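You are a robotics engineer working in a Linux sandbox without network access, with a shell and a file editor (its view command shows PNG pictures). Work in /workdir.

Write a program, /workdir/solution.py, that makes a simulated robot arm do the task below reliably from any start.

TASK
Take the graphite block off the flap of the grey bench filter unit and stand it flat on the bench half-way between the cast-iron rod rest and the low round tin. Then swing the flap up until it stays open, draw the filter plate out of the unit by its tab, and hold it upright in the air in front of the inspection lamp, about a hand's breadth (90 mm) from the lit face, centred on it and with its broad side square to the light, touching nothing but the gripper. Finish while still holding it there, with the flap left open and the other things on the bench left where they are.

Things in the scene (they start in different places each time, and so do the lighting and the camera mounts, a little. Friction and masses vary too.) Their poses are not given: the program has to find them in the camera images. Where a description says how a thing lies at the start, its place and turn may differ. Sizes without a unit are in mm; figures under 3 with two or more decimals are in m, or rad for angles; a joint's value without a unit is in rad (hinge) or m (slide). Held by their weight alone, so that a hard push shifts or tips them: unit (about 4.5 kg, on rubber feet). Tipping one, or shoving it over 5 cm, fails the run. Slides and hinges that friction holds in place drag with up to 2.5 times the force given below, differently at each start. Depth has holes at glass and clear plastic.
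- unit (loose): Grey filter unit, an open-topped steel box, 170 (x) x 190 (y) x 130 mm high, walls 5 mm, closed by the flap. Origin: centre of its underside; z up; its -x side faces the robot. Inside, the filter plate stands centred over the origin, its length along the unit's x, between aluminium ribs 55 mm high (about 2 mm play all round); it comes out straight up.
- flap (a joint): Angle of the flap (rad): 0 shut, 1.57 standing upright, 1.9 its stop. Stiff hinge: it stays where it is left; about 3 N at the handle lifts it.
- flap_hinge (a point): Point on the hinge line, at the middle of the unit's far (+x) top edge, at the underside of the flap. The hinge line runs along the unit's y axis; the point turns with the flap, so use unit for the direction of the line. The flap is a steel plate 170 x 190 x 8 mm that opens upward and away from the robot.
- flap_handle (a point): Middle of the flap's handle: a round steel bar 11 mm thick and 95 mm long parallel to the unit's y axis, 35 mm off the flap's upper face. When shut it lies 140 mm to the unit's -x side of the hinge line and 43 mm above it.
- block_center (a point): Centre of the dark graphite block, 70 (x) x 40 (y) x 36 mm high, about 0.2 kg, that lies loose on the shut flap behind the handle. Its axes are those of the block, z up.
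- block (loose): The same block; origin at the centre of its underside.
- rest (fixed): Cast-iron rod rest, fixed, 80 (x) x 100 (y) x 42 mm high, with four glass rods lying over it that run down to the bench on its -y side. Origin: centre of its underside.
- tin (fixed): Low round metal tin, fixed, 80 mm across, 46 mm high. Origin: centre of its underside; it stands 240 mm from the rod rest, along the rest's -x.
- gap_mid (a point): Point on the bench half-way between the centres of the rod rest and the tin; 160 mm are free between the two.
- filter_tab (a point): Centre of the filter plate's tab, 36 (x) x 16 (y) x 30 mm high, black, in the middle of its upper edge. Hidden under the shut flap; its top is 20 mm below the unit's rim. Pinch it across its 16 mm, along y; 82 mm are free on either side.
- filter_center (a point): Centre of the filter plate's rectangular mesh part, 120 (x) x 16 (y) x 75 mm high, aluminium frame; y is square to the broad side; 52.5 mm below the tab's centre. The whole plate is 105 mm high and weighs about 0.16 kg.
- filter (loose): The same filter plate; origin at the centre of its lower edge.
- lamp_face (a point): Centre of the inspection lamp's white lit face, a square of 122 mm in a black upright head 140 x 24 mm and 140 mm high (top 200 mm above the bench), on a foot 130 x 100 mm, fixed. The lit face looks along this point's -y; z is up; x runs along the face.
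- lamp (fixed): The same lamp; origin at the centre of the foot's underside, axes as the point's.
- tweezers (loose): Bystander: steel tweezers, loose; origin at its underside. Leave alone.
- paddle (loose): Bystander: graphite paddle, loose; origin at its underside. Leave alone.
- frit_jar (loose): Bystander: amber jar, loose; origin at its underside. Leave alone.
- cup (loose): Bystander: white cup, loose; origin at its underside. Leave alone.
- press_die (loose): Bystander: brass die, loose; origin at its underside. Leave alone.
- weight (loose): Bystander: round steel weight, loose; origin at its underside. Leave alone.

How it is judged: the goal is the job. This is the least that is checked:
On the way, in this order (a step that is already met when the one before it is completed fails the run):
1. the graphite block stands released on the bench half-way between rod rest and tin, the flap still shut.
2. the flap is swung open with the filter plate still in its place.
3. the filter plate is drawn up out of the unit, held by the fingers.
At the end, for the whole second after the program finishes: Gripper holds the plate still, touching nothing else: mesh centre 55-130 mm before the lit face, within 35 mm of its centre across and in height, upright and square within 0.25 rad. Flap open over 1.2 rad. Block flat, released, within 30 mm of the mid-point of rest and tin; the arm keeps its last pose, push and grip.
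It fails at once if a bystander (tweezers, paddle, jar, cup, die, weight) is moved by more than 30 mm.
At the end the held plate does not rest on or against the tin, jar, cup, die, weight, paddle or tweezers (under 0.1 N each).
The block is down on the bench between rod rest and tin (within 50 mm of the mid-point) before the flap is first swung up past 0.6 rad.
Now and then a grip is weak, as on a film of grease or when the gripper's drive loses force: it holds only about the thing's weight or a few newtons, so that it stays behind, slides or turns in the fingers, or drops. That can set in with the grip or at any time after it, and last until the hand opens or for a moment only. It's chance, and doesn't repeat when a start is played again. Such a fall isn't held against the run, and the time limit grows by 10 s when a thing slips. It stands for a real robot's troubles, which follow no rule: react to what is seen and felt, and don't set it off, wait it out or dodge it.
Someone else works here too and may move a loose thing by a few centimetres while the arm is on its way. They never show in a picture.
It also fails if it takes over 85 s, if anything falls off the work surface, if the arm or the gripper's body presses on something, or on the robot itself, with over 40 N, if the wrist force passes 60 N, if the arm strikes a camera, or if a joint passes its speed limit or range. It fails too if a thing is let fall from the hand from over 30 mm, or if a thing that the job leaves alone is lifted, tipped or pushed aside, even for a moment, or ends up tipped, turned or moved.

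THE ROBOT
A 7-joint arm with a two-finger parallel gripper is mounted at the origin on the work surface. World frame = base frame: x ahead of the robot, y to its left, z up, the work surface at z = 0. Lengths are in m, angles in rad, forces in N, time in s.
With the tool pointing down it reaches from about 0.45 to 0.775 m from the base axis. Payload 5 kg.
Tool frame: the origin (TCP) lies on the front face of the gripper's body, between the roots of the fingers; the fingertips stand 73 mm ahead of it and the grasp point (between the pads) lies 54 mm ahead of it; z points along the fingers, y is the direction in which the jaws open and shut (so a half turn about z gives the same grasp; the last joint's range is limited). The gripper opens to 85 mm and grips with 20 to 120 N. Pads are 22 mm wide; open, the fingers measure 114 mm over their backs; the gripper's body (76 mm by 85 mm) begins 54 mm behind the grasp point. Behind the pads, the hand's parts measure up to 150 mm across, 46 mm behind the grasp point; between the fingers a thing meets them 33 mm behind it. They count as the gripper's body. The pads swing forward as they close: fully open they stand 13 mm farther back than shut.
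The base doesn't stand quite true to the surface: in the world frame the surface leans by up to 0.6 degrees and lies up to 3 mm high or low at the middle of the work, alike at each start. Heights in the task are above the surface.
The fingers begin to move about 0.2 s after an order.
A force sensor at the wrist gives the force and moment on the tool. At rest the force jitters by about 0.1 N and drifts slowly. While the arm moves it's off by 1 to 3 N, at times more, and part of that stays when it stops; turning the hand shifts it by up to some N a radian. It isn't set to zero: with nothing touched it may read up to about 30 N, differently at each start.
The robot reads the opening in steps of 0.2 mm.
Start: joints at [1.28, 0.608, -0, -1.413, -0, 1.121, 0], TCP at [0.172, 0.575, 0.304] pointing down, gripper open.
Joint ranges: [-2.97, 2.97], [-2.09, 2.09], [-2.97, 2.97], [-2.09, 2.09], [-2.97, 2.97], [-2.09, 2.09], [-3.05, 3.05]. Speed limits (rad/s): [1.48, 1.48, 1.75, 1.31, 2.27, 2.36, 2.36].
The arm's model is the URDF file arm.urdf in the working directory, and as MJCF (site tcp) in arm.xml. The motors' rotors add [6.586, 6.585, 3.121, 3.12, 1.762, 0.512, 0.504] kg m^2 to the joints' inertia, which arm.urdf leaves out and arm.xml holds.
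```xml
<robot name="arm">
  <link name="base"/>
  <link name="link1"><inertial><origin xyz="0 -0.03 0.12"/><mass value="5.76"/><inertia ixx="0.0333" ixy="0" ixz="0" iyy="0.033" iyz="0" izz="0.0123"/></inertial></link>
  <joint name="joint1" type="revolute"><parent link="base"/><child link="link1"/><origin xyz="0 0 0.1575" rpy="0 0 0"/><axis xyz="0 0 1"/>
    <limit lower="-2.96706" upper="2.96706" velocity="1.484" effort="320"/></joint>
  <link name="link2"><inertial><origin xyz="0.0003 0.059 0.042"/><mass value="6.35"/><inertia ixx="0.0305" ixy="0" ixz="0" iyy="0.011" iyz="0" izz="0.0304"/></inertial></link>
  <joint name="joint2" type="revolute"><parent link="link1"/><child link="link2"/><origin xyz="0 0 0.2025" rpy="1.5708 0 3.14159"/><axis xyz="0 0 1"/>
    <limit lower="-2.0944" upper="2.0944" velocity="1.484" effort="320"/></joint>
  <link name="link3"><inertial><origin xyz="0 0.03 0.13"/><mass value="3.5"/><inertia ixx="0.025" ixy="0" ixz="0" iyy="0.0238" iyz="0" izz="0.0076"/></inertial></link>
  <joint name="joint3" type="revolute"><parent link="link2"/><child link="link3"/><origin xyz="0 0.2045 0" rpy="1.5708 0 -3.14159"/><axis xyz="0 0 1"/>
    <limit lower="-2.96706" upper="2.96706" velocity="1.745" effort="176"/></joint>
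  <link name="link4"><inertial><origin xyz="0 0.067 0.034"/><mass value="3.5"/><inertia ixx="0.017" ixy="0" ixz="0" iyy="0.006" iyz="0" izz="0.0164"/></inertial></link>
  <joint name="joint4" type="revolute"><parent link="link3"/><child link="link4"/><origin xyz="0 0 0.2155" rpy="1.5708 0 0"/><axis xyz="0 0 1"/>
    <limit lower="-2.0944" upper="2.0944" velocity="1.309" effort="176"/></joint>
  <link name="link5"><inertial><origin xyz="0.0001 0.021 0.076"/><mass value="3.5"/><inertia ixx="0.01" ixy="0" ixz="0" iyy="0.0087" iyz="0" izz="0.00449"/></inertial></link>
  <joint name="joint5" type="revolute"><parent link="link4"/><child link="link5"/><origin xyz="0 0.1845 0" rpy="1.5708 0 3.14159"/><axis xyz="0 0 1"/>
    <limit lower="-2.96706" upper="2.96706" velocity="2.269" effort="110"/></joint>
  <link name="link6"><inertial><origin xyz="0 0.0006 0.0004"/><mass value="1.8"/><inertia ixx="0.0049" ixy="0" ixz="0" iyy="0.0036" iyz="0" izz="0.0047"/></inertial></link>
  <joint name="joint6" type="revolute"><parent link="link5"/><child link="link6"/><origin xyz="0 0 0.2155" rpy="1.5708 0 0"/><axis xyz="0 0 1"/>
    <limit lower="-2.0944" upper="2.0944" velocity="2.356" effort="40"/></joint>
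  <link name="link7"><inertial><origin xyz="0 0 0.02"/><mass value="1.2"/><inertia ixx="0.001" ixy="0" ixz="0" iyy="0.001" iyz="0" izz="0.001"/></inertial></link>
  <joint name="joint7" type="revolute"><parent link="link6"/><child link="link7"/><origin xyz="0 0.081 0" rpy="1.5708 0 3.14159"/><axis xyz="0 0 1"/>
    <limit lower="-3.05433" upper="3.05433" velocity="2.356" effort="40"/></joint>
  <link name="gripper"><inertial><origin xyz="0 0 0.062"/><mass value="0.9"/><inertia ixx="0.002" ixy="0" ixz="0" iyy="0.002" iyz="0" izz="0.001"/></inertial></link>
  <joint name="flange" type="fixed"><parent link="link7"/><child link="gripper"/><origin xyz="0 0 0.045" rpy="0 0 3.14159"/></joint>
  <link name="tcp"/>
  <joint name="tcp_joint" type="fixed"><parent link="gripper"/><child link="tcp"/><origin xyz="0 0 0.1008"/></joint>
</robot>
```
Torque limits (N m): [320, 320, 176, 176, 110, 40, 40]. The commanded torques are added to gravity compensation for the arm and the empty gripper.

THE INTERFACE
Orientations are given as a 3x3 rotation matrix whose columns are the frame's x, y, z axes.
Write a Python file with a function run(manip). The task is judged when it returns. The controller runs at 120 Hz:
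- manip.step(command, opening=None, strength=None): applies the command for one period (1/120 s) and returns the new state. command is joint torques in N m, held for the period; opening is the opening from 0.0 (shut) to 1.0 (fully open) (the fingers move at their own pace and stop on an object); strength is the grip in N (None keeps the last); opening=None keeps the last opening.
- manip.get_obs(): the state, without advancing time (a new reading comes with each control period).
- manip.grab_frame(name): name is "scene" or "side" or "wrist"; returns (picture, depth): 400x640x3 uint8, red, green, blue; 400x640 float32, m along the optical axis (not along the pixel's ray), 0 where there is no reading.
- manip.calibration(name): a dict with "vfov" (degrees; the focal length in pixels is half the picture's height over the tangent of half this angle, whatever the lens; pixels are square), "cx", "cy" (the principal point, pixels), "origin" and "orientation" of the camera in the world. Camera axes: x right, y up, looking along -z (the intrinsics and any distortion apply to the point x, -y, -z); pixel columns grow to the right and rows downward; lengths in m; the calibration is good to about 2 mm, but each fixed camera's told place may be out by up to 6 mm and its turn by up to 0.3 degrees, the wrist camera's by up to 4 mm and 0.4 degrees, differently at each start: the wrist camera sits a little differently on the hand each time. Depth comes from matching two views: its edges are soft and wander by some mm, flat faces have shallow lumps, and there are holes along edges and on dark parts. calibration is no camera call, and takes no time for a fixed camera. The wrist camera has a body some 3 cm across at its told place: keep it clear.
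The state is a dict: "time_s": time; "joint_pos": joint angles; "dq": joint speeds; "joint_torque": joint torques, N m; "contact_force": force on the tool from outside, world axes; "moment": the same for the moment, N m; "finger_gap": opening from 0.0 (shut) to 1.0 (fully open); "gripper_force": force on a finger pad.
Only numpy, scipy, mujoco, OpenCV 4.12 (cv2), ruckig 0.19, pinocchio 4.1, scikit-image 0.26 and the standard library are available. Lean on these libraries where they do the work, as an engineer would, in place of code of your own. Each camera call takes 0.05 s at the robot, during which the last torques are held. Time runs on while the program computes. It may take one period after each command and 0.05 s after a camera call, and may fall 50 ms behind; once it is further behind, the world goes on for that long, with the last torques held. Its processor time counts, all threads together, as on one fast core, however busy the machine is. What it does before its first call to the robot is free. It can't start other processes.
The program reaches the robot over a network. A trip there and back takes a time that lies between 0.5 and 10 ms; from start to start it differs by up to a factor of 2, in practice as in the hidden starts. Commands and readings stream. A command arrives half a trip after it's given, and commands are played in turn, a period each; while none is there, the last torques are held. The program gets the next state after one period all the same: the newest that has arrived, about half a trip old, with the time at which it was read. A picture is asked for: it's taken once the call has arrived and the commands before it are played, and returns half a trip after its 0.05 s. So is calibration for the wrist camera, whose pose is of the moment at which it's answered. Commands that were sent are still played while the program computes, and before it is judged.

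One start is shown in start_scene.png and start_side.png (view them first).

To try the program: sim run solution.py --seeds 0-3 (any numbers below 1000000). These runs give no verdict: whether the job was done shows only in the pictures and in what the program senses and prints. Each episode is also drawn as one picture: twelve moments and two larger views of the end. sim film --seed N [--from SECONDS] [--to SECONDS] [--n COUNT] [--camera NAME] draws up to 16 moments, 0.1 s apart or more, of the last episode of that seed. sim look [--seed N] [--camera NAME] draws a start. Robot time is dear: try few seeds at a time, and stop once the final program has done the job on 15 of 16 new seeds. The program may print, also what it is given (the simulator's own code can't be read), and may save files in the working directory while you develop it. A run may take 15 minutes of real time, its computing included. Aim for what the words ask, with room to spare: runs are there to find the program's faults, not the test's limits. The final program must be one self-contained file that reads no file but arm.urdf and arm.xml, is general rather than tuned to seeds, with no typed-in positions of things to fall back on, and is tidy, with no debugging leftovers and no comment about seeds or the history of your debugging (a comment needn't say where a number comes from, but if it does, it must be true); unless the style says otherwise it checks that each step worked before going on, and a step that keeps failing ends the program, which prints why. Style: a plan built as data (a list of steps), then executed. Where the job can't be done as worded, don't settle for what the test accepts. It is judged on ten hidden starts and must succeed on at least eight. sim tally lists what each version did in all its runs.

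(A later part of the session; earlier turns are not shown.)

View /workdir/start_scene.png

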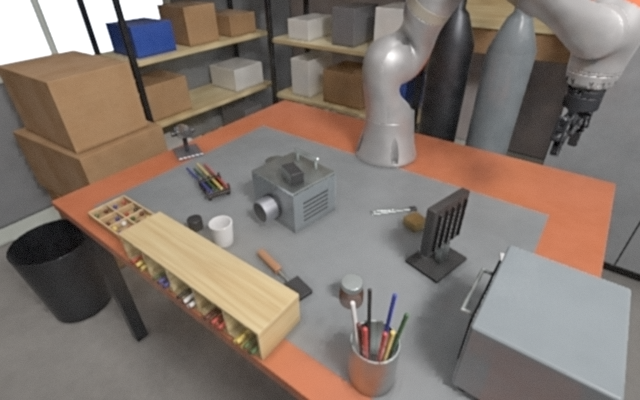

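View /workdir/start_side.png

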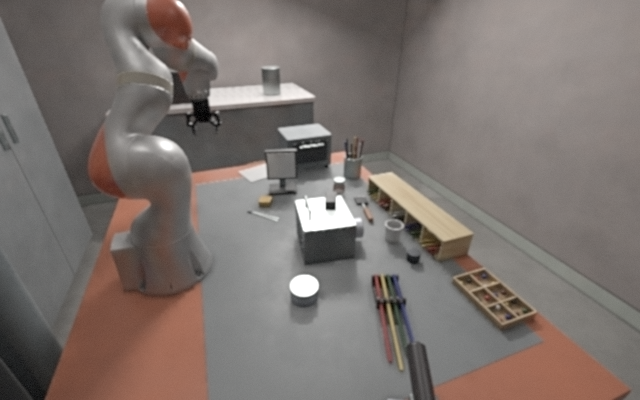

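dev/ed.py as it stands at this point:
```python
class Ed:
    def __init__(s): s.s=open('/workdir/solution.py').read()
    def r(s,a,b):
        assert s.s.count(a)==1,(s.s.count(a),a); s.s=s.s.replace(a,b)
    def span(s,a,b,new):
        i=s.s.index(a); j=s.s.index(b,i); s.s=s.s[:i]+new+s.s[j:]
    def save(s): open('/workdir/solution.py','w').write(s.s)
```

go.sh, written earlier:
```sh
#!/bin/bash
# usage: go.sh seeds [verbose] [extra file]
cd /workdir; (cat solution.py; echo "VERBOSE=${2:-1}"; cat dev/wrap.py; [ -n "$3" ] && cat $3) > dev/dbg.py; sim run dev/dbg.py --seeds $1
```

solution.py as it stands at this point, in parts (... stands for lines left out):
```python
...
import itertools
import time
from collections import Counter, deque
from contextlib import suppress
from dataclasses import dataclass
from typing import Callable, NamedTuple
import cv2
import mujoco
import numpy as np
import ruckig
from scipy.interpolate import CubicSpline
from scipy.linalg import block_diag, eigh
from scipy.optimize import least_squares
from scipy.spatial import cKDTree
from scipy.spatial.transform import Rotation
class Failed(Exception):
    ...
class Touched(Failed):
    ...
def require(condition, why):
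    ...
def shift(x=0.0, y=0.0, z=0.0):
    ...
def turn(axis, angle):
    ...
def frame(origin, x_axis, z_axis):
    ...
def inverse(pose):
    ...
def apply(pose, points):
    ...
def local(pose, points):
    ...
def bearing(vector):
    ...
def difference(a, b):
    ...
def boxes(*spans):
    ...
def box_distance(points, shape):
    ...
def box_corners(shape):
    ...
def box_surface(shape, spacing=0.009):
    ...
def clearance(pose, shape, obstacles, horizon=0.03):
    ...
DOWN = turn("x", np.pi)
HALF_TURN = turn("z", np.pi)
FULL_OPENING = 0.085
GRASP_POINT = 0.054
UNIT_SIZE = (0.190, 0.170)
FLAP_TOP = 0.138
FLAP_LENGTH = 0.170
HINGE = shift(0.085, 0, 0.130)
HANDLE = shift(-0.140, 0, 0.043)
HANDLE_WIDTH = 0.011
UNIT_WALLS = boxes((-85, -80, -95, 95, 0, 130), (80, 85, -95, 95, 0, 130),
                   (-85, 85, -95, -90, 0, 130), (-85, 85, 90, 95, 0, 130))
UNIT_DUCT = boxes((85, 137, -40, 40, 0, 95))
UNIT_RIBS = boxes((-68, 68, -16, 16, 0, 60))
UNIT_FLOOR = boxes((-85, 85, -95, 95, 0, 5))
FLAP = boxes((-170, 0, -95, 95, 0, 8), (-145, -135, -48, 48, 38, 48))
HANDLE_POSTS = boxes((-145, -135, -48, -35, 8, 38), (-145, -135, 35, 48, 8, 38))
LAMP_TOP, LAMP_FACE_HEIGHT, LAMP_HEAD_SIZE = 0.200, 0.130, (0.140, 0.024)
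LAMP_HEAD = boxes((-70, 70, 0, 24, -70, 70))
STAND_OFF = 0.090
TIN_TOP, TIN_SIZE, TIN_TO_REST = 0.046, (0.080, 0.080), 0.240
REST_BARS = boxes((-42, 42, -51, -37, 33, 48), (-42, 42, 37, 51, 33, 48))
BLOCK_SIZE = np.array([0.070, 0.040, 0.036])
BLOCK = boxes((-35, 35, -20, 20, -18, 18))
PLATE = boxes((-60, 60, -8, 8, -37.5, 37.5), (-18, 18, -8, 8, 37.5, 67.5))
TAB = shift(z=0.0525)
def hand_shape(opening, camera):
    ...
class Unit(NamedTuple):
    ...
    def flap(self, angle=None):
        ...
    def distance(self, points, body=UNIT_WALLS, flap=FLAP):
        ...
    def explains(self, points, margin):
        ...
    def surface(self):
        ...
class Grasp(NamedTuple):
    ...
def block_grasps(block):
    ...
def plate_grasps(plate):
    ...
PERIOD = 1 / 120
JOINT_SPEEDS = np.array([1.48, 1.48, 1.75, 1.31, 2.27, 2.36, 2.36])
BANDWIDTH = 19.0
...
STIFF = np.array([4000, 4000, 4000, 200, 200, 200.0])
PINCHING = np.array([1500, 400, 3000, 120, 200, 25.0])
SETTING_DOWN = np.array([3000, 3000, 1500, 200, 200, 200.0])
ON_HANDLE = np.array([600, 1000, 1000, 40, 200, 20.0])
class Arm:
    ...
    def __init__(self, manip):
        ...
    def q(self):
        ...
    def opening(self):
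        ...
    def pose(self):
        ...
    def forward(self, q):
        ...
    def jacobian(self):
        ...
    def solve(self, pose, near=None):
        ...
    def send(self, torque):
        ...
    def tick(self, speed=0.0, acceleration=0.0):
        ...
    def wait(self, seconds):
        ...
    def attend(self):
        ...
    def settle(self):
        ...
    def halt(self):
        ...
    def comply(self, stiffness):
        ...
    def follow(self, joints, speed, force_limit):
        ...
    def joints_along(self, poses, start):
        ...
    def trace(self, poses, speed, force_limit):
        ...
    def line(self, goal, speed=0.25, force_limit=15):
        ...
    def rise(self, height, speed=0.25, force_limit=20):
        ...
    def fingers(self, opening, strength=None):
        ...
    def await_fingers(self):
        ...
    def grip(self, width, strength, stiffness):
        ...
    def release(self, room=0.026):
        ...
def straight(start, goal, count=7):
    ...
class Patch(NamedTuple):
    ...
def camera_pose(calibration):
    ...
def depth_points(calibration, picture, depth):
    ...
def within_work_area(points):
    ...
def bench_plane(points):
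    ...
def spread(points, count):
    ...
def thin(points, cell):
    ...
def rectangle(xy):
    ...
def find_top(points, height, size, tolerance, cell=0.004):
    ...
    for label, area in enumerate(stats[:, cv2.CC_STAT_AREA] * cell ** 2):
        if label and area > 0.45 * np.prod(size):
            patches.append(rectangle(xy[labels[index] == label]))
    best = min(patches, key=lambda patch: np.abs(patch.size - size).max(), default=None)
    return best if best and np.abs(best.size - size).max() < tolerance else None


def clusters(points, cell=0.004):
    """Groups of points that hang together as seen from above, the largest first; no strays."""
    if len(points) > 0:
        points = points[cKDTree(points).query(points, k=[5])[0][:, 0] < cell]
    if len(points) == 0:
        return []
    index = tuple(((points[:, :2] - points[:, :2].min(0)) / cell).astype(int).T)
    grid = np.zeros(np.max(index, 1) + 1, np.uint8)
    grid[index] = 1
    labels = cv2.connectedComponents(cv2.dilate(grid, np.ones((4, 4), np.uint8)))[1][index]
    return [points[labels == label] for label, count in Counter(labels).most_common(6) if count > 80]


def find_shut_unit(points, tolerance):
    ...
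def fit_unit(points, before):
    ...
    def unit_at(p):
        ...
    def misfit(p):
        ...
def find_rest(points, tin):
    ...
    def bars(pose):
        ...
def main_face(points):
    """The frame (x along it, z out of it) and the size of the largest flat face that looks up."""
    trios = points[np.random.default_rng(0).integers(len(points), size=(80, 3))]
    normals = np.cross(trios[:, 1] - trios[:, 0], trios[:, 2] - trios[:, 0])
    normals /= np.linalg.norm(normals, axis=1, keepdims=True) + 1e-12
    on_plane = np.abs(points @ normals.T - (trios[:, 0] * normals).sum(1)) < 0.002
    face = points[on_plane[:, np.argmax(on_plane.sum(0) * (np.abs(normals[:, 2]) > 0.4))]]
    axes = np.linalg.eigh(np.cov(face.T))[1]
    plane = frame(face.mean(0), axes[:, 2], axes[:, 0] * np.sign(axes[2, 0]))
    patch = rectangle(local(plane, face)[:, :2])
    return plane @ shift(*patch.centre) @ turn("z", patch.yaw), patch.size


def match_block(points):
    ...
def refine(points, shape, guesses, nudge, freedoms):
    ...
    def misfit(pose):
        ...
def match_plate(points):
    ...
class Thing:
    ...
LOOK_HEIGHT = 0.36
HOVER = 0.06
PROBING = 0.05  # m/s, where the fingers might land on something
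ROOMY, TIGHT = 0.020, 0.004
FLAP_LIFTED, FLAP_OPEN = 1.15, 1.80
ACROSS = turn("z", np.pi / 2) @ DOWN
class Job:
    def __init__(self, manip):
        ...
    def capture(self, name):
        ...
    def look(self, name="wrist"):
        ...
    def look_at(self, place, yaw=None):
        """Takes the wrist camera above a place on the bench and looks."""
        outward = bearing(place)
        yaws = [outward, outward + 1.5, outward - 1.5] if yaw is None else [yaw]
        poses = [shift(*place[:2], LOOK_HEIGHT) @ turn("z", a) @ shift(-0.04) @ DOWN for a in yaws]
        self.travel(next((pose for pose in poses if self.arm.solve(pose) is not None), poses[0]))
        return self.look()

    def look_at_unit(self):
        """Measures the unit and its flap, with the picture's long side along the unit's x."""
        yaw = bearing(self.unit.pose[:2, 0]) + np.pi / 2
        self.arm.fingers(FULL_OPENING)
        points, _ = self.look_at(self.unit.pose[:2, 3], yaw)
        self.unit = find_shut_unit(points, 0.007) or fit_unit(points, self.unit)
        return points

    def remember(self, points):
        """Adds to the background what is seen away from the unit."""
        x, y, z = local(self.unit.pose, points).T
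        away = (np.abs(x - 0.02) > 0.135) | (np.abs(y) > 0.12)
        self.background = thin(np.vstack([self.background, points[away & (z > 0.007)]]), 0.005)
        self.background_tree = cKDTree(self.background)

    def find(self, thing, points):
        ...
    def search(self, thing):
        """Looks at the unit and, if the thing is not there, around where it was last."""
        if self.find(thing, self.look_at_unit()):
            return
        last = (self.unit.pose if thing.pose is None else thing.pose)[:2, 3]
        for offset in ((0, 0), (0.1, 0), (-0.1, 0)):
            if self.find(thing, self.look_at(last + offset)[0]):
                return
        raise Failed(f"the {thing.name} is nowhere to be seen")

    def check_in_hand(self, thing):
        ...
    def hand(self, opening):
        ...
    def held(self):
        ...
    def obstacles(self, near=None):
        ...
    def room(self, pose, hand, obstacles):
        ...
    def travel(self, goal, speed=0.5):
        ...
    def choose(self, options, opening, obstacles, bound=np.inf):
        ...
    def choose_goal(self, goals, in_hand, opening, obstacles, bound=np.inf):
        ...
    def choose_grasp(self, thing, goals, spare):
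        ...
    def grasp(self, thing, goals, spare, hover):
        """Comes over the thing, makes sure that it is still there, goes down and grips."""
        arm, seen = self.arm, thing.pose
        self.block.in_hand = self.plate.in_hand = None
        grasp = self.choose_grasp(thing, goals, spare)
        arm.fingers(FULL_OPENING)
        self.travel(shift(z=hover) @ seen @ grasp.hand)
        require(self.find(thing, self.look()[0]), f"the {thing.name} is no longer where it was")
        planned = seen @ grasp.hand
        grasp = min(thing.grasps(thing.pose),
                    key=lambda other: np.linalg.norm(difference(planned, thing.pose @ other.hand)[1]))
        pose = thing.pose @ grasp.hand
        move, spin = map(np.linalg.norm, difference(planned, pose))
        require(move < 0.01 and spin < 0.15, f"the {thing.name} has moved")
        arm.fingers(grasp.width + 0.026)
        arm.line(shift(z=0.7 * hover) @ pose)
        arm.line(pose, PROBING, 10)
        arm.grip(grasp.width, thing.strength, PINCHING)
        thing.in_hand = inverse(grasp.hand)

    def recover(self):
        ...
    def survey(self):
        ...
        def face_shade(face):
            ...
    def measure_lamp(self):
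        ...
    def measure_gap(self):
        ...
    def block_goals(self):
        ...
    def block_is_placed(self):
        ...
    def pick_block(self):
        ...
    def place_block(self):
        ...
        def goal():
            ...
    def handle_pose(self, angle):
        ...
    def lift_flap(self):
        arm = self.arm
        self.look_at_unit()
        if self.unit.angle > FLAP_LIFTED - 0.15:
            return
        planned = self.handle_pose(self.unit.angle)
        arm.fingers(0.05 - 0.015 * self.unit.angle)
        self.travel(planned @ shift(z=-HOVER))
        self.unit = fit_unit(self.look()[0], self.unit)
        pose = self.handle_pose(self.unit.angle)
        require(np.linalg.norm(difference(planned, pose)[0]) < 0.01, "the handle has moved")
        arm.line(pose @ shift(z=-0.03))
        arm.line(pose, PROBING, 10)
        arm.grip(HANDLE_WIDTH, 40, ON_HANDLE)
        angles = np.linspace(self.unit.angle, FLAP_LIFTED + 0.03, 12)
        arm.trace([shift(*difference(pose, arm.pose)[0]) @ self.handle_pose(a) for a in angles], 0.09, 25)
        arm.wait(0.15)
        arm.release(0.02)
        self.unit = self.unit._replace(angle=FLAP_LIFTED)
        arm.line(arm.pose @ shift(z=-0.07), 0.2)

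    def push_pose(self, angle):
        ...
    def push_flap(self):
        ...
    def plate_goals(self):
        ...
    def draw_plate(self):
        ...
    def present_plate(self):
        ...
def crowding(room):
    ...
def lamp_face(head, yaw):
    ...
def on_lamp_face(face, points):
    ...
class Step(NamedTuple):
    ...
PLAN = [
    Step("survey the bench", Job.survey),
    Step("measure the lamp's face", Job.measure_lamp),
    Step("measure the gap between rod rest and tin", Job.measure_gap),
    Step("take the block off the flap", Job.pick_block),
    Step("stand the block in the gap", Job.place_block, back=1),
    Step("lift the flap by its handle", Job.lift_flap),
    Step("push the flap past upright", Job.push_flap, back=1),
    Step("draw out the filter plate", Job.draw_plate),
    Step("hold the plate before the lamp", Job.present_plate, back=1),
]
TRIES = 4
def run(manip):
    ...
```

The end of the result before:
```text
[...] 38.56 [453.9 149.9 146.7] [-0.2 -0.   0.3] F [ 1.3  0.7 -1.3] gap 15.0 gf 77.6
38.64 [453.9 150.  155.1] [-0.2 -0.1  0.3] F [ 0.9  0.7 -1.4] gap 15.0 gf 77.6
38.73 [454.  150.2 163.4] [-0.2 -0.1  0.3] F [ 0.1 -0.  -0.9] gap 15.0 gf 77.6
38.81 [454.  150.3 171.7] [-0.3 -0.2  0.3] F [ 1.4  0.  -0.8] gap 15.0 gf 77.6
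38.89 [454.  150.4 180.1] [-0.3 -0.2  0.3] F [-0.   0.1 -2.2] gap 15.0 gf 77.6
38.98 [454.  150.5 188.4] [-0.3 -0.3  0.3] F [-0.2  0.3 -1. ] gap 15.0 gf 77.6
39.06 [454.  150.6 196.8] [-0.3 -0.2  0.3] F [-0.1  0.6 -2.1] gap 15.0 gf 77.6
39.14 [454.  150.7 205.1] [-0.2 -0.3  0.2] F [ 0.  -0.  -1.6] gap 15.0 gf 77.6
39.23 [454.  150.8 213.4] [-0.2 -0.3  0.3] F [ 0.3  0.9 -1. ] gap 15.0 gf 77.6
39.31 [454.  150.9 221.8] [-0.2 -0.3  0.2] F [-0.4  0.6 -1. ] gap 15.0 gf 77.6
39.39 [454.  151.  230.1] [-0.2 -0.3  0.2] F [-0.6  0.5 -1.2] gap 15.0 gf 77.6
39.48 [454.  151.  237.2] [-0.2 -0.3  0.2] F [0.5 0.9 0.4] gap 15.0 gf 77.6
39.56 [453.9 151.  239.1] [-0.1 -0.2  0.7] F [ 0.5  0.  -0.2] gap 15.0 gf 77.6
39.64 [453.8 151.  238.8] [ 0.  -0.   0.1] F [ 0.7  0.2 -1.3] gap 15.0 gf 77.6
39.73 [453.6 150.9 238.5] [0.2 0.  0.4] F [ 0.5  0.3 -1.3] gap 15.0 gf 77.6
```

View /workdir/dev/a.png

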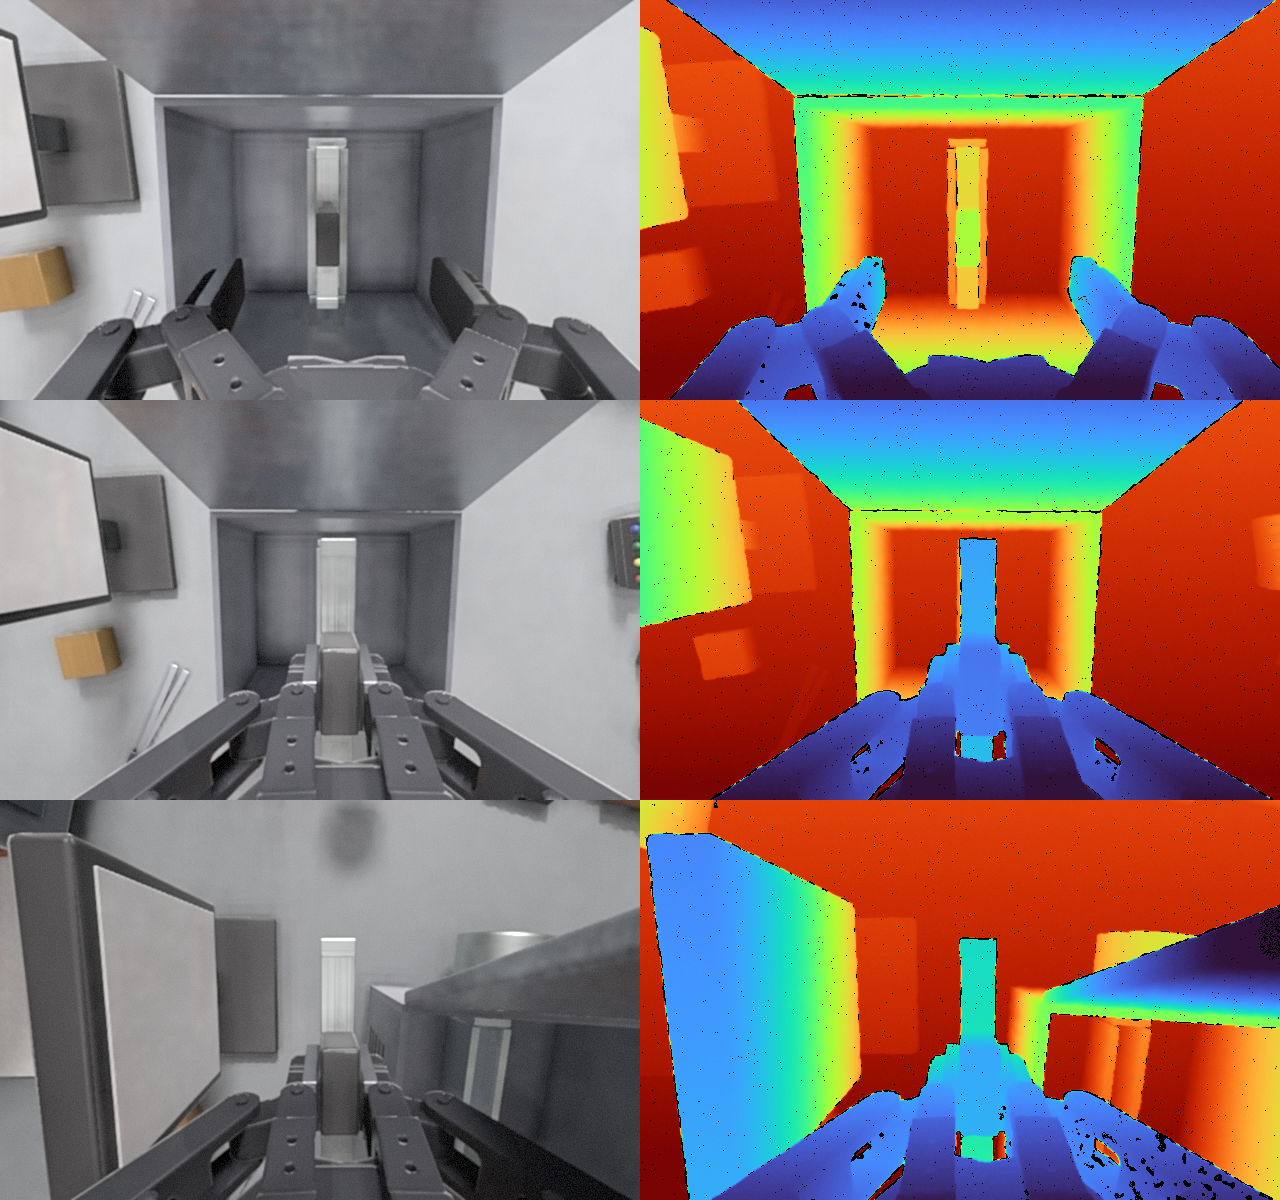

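```bash
cd /workdir/dev; python - <<'EOF'
from ed import Ed
e=Ed()
e.span('    def look_at_unit(self):','    def remember','''    def look_at_unit(self, yaw):
        """Measures the unit and its flap, with the hand at a yaw to the unit."""
        self.arm.fingers(FULL_OPENING)
        points, _ = self.look_at(self.unit.pose[:2, 3], bearing(self.unit.pose[:2, 0]) + yaw)
        self.unit = find_shut_unit(points, 0.007) or fit_unit(points, self.unit)
        return points

''')
e.r('self.find(thing, self.look_at_unit())','self.find(thing, self.look_at_unit(0))')
e.s=e.s.replace('self.look_at_unit()','self.look_at_unit(np.pi / 2)')
e.r('require(move < 0.01 and spin','require(move < 0.015 and spin')
e.r('''    axes = np.linalg.eigh(np.cov(face.T))[1]''','''    face = next(iter(clusters(face, bridge=2)), face)
    axes = np.linalg.eigh(np.cov(face.T))[1]''')
e.r('def clusters(points, cell=0.004):','def clusters(points, bridge=4, cell=0.004):')
e.r('np.ones((4, 4), np.uint8)','np.ones((bridge, bridge), np.uint8)')
e.save()
EOF
cd ..; dev/go.sh 2-7
```

```text
seed 2: ran (55.13 s, 0.11 s of it while the program computed)
  peaks (forces smoothed over 0.04 s; joint_speed as a share of its limit): {'wrist_N': 8.24, 'joint_speed': 0.65}
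  printed:
      1.2 s  done: survey the bench
      3.1 s  done: measure the lamp's face
      5.2 s  done: measure the gap between rod rest and tin
          [7.1] unit [535.4 118.7   0. ] rpy [ 0.   0.  -0.2] 0.0
          [7.2] find block [573.5 128.9 156.1] rpy [-0.    0.   -2.71]
          [7.2] grasp [573.5 128.9 163.1] rpy [-3.14 -0.    0.43] 0
          [8.4] find block [575.4 128.2 156. ] rpy [0.   0.   0.42]
          [10.5] grip 0.0389307962529274 60.703665018081665
     11.1 s  done: take the block off the flap
          [13.5] inhand [-1.  -0.3  7.8] rpy [-3.14 -0.01  0.  ]
          [17.2] find block [ 489.  -309.9   17.1] rpy [-0.   -0.    2.62]
     17.2 s  done: stand the block in the gap
          [19.0] unit [541.3 116.6   0. ] rpy [ 0.    0.   -0.21] 0.0
          [22.2] grip 0.009337060889929742 39.456008076667786
     25.7 s  done: lift the flap by its handle
          [27.1] unit [541.2 116.9   0. ] rpy [ 0.    0.   -0.21] 1.108
          [32.3] unit [541.5 116.3   0. ] rpy [ 0.    0.   -0.21] 1.792
     32.3 s  done: push the flap past upright
          [34.2] unit [536.3 119.    0. ] rpy [ 0.    0.   -0.21] 1.798
          [34.3] find filter plate [535.5 120.9  41.8] rpy [0.   0.   2.94]
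          [34.5] grasp [535.4 120.9  94.3] rpy [ 3.14 -0.1  -0.21] 0.1
          [35.8] find filter plate [512.9 341.6  51.8] rpy [0.   0.19 0.17]
     35.8 s  failed to draw out the filter plate: the filter plate has moved
          [37.8] unit [536.1 118.6   0. ] rpy [ 0.    0.   -0.21] 1.8
          [37.8] find filter plate [537.7 118.8  41.8] rpy [0.   0.   2.95]
          [38.0] grasp [537.7 118.8  94.3] rpy [ 3.14 -0.1  -0.2 ] 0.1
          [39.4] find filter plate [510.6 341.2  55.5] rpy [-0.    0.34  0.16]
     39.4 s  failed to draw out the filter plate: the filter plate has moved
          [41.3] unit [536.1 118.6   0. ] rpy [ 0.    0.   -0.21] 1.8
          [41.4] find filter plate [537.1 118.8  41.7] rpy [0.   0.   2.94]
          [41.6] grasp [537.  118.8  94.2] rpy [ 3.14 -0.1  -0.21] 0.1
          [43.0] find filter plate [516.2 342.3  52.5] rpy [0.   0.33 0.15]
     43.0 s  failed to draw out the filter plate: the filter plate has moved
          [44.9] unit [536.3 118.8   0. ] rpy [ 0.    0.   -0.21] 1.798
          [45.0] find filter plate [537.  115.9  41.8] rpy [0.   0.   2.93]
          [45.2] grasp [537.  115.9  94.3] rpy [-3.14 -0.1  -0.21] 0.1
          [46.5] find filter plate [537.4 119.2  39.4] rpy [0.   0.02 2.93]
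          [48.8] grip 0.015034250585480094 78.2743782363832
          [50.8] inhand [-6.1  0.1 50.1] rpy [-3.14  0.12 -3.14]
     50.8 s  done: draw out the filter plate
          [53.4] inhand [-6.3  0.1 50.1] rpy [-3.14  0.12 -3.14]
    plate held 70 mm before the lit face, +11 mm across, -0 mm up
     53.7 s  done: hold the plate before the lamp
          lamp [512.7 330.5 130. ] rpy [0.   0.   0.16] gap [ 0.4899 -0.3084] block [ 489.  -309.9   17.1] rpy [-0.   -0.    2.62] flap 1.80
          end clearance hand 0.020 plate 0.017
          dev/data/run_1209730.pkl
seed 3: ran (6.94 s)
  peaks (forces smoothed over 0.04 s; joint_speed as a share of its limit): {'wrist_N': 2.6, 'joint_speed': 0.55}
  printed:
      1.2 s  done: survey the bench
      2.9 s  failed to measure the lamp's face: the lamp's head is not in view
      3.7 s  failed to measure the lamp's face: the lamp's head is not in view
      4.5 s  failed to measure the lamp's face: the lamp's head is not in view
      5.3 s  failed to measure the lamp's face: the lamp's head is not in view
    giving up after 4 failures of this step
    'NoneType' object has no attribute 'round'
          dev/data/run_1208957.pkl
seed 4: ran (7.05 s)
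  peaks (forces smoothed over 0.04 s; joint_speed as a share of its limit): {'wrist_N': 2.62, 'joint_speed': 0.57}
  printed:
      1.2 s  done: survey the bench
      3.0 s  failed to measure the lamp's face: the lamp's head is not in view
      3.8 s  failed to measure the lamp's face: the lamp's head is not in view
      4.6 s  failed to measure the lamp's face: the lamp's head is not in view
      5.4 s  failed to measure the lamp's face: the lamp's head is not in view
    giving up after 4 failures of this step
    'NoneType' object has no attribute 'round'
          dev/data/run_1206527.pkl
seed 5: ran (7.02 s)
  peaks (forces smoothed over 0.04 s; joint_speed as a share of its limit): {'wrist_N': 2.7, 'joint_speed': 0.57}
  printed:
      1.2 s  done: survey the bench
      3.0 s  failed to measure the lamp's face: the lamp's head is not in view
      3.8 s  failed to measure the lamp's face: the lamp's head is not in view
      4.6 s  failed to measure the lamp's face: the lamp's head is not in view
      5.4 s  failed to measure the lamp's face: the lamp's head is not in view
    giving up after 4 failures of this step
    'NoneType' object has no attribute 'round'
          dev/data/run_1196754.pkl
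seed 6: ran (44.57 s)
  peaks (forces smoothed over 0.04 s; joint_speed as a share of its limit): {'wrist_N': 8.98, 'joint_speed': 0.65}
  printed:
      1.2 s  done: survey the bench
      3.0 s  done: measure the lamp's face
      5.4 s  done: measure the gap between rod rest and tin
          [7.1] unit [558.2 -89.1   0. ] rpy [ 0.    0.   -0.05] 0.0
          [7.1] find block [ 585.1 -132.   155.5] rpy [-0.01  0.   -0.4 ]
          [7.2] grasp [ 585.2 -131.9  162.5] rpy [ 3.14  0.   -0.4 ] 0
          [8.4] find block [ 585.3 -132.9  155.5] rpy [-0.   -0.01  2.77]
          [10.4] grip 0.0389307962529274 60.90903997421265
     11.1 s  done: take the block off the flap
          [13.0] inhand [-0.7  0.2  6.1] rpy [-3.14 -0.   -3.14]
          [16.7] find block [ 506.2 -366.3   17.1] rpy [-0.    0.   -0.26]
     16.7 s  done: stand the block in the gap
          [18.4] unit [560.7 -88.    0. ] rpy [ 0.    0.   -0.06] 0.0
          [21.6] grip 0.009337060889929742 39.39138472080231
     25.2 s  done: lift the flap by its handle
          [26.7] unit [561.2 -88.3   0. ] rpy [ 0.    0.   -0.06] 1.116
          [31.8] unit [561.4 -88.1   0. ] rpy [ 0.    0.   -0.06] 1.793
     31.8 s  done: push the flap past upright
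          [33.7] unit [560.1 -89.1   0. ] rpy [ 0.    0.   -0.06] 1.688
          [33.8] find filter plate [560.7 -87.3  41.7] rpy [0.   0.   3.08]
          [33.9] grasp [560.6 -87.3  94.2] rpy [-3.14 -0.17 -0.06] 0.17
          [35.2] find filter plate [558.6 -87.5  40.4] rpy [0.   0.   3.08]
          [37.5] grip 0.01487599531615925 77.96164870262146
          [39.5] inhand [-8.   0.4 49.3] rpy [-3.14  0.18 -3.14]
     39.5 s  done: draw out the filter plate
          [42.8] inhand [-8.   0.4 49.4] rpy [-3.14  0.18 -3.14]
    plate held 90 mm before the lit face, -0 mm across, -0 mm up
     43.1 s  done: hold the plate before the lamp
          lamp [471.6 355.  130. ] rpy [0. 0. 0.] gap [ 0.5069 -0.3651] block [ 506.2 -366.3   17.1] rpy [-0.    0.   -0.26] flap 1.69
          end clearance hand 0.030 plate 0.030
          dev/data/run_1192102.pkl
seed 7: ran (44.88 s)
  peaks (forces smoothed over 0.04 s; joint_speed as a share of its limit): {'wrist_N': 8.56, 'joint_speed': 0.65}
  printed:
      1.2 s  done: survey the bench
      3.1 s  done: measure the lamp's face
      5.3 s  done: measure the gap between rod rest and tin
          [7.1] unit [508.4  26.9   0. ] rpy [ 0.    0.   -0.13] 0.0
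          [7.2] find block [554.8 -17.1 156.2] rpy [ 0.   -0.    1.37]
          [7.2] grasp [554.8 -17.1 163.2] rpy [-3.14 -0.    1.37] 0
          [9.1] find block [555.2 -17.4 156. ] rpy [-0.    0.    1.37]
          [11.1] grip 0.0389307962529274 60.85886836051941
     11.8 s  done: take the block off the flap
          [13.9] inhand [-0.7  1.   8.5] rpy [-3.14 -0.    0.  ]
          [17.9] find block [ 509.8 -332.7   17.2] rpy [ 0.    0.   -0.52]
     17.9 s  done: stand the block in the gap
          [19.6] unit [510.9  25.4   0. ] rpy [ 0.    0.   -0.11] 0.0
          [22.8] grip 0.009337060889929742 40.510196685791016
     26.3 s  done: lift the flap by its handle
          [27.7] unit [510.2  24.9   0. ] rpy [ 0.    0.   -0.13] 1.105
          [32.7] unit [510.5  24.3   0. ] rpy [ 0.    0.   -0.13] 1.78
     32.7 s  done: push the flap past upright
          [34.6] unit [512.  26.   0.] rpy [ 0.    0.   -0.13] 1.666
          [34.7] find filter plate [507.8  24.9  41.9] rpy [ 0.   -0.    3.01]
          [34.8] grasp [507.9  24.9  94.4] rpy [ 3.14 -0.17 -0.13] 0.17
          [36.2] find filter plate [509.5  27.8  40.4] rpy [ 0. -0.  3.]
          [38.5] grip 0.01487599531615925 78.09966014698148
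          [40.5] inhand [-7.9  0.5 51.8] rpy [-3.14  0.17 -3.14]
     40.5 s  done: draw out the filter plate
          [43.1] inhand [-7.7  0.7 51.8] rpy [-3.14  0.17 -3.14]
    plate held 90 mm before the lit face, +0 mm across, -0 mm up
     43.5 s  done: hold the plate before the lamp
          lamp [547.7 295.2 130. ] rpy [ 0.    0.   -0.26] gap [ 0.5096 -0.3342] block [ 509.8 -332.7   17.2] rpy [ 0.    0.   -0.52] flap 1.67
          end clearance hand 0.030 plate 0.030
          dev/data/run_1184605.pkl
seed 2 drawn, picture: /workdir/pics/film_19_2.png
seed 3 drawn, picture: /workdir/pics/film_19_3.png
seed 4 drawn, picture: /workdir/pics/film_19_4.png
seed 5 drawn, picture: /workdir/pics/film_19_5.png
seed 6 drawn, picture: /workdir/pics/film_19_6.png
seed 7 drawn, picture: /workdir/pics/film_19_7.png
6 run
```

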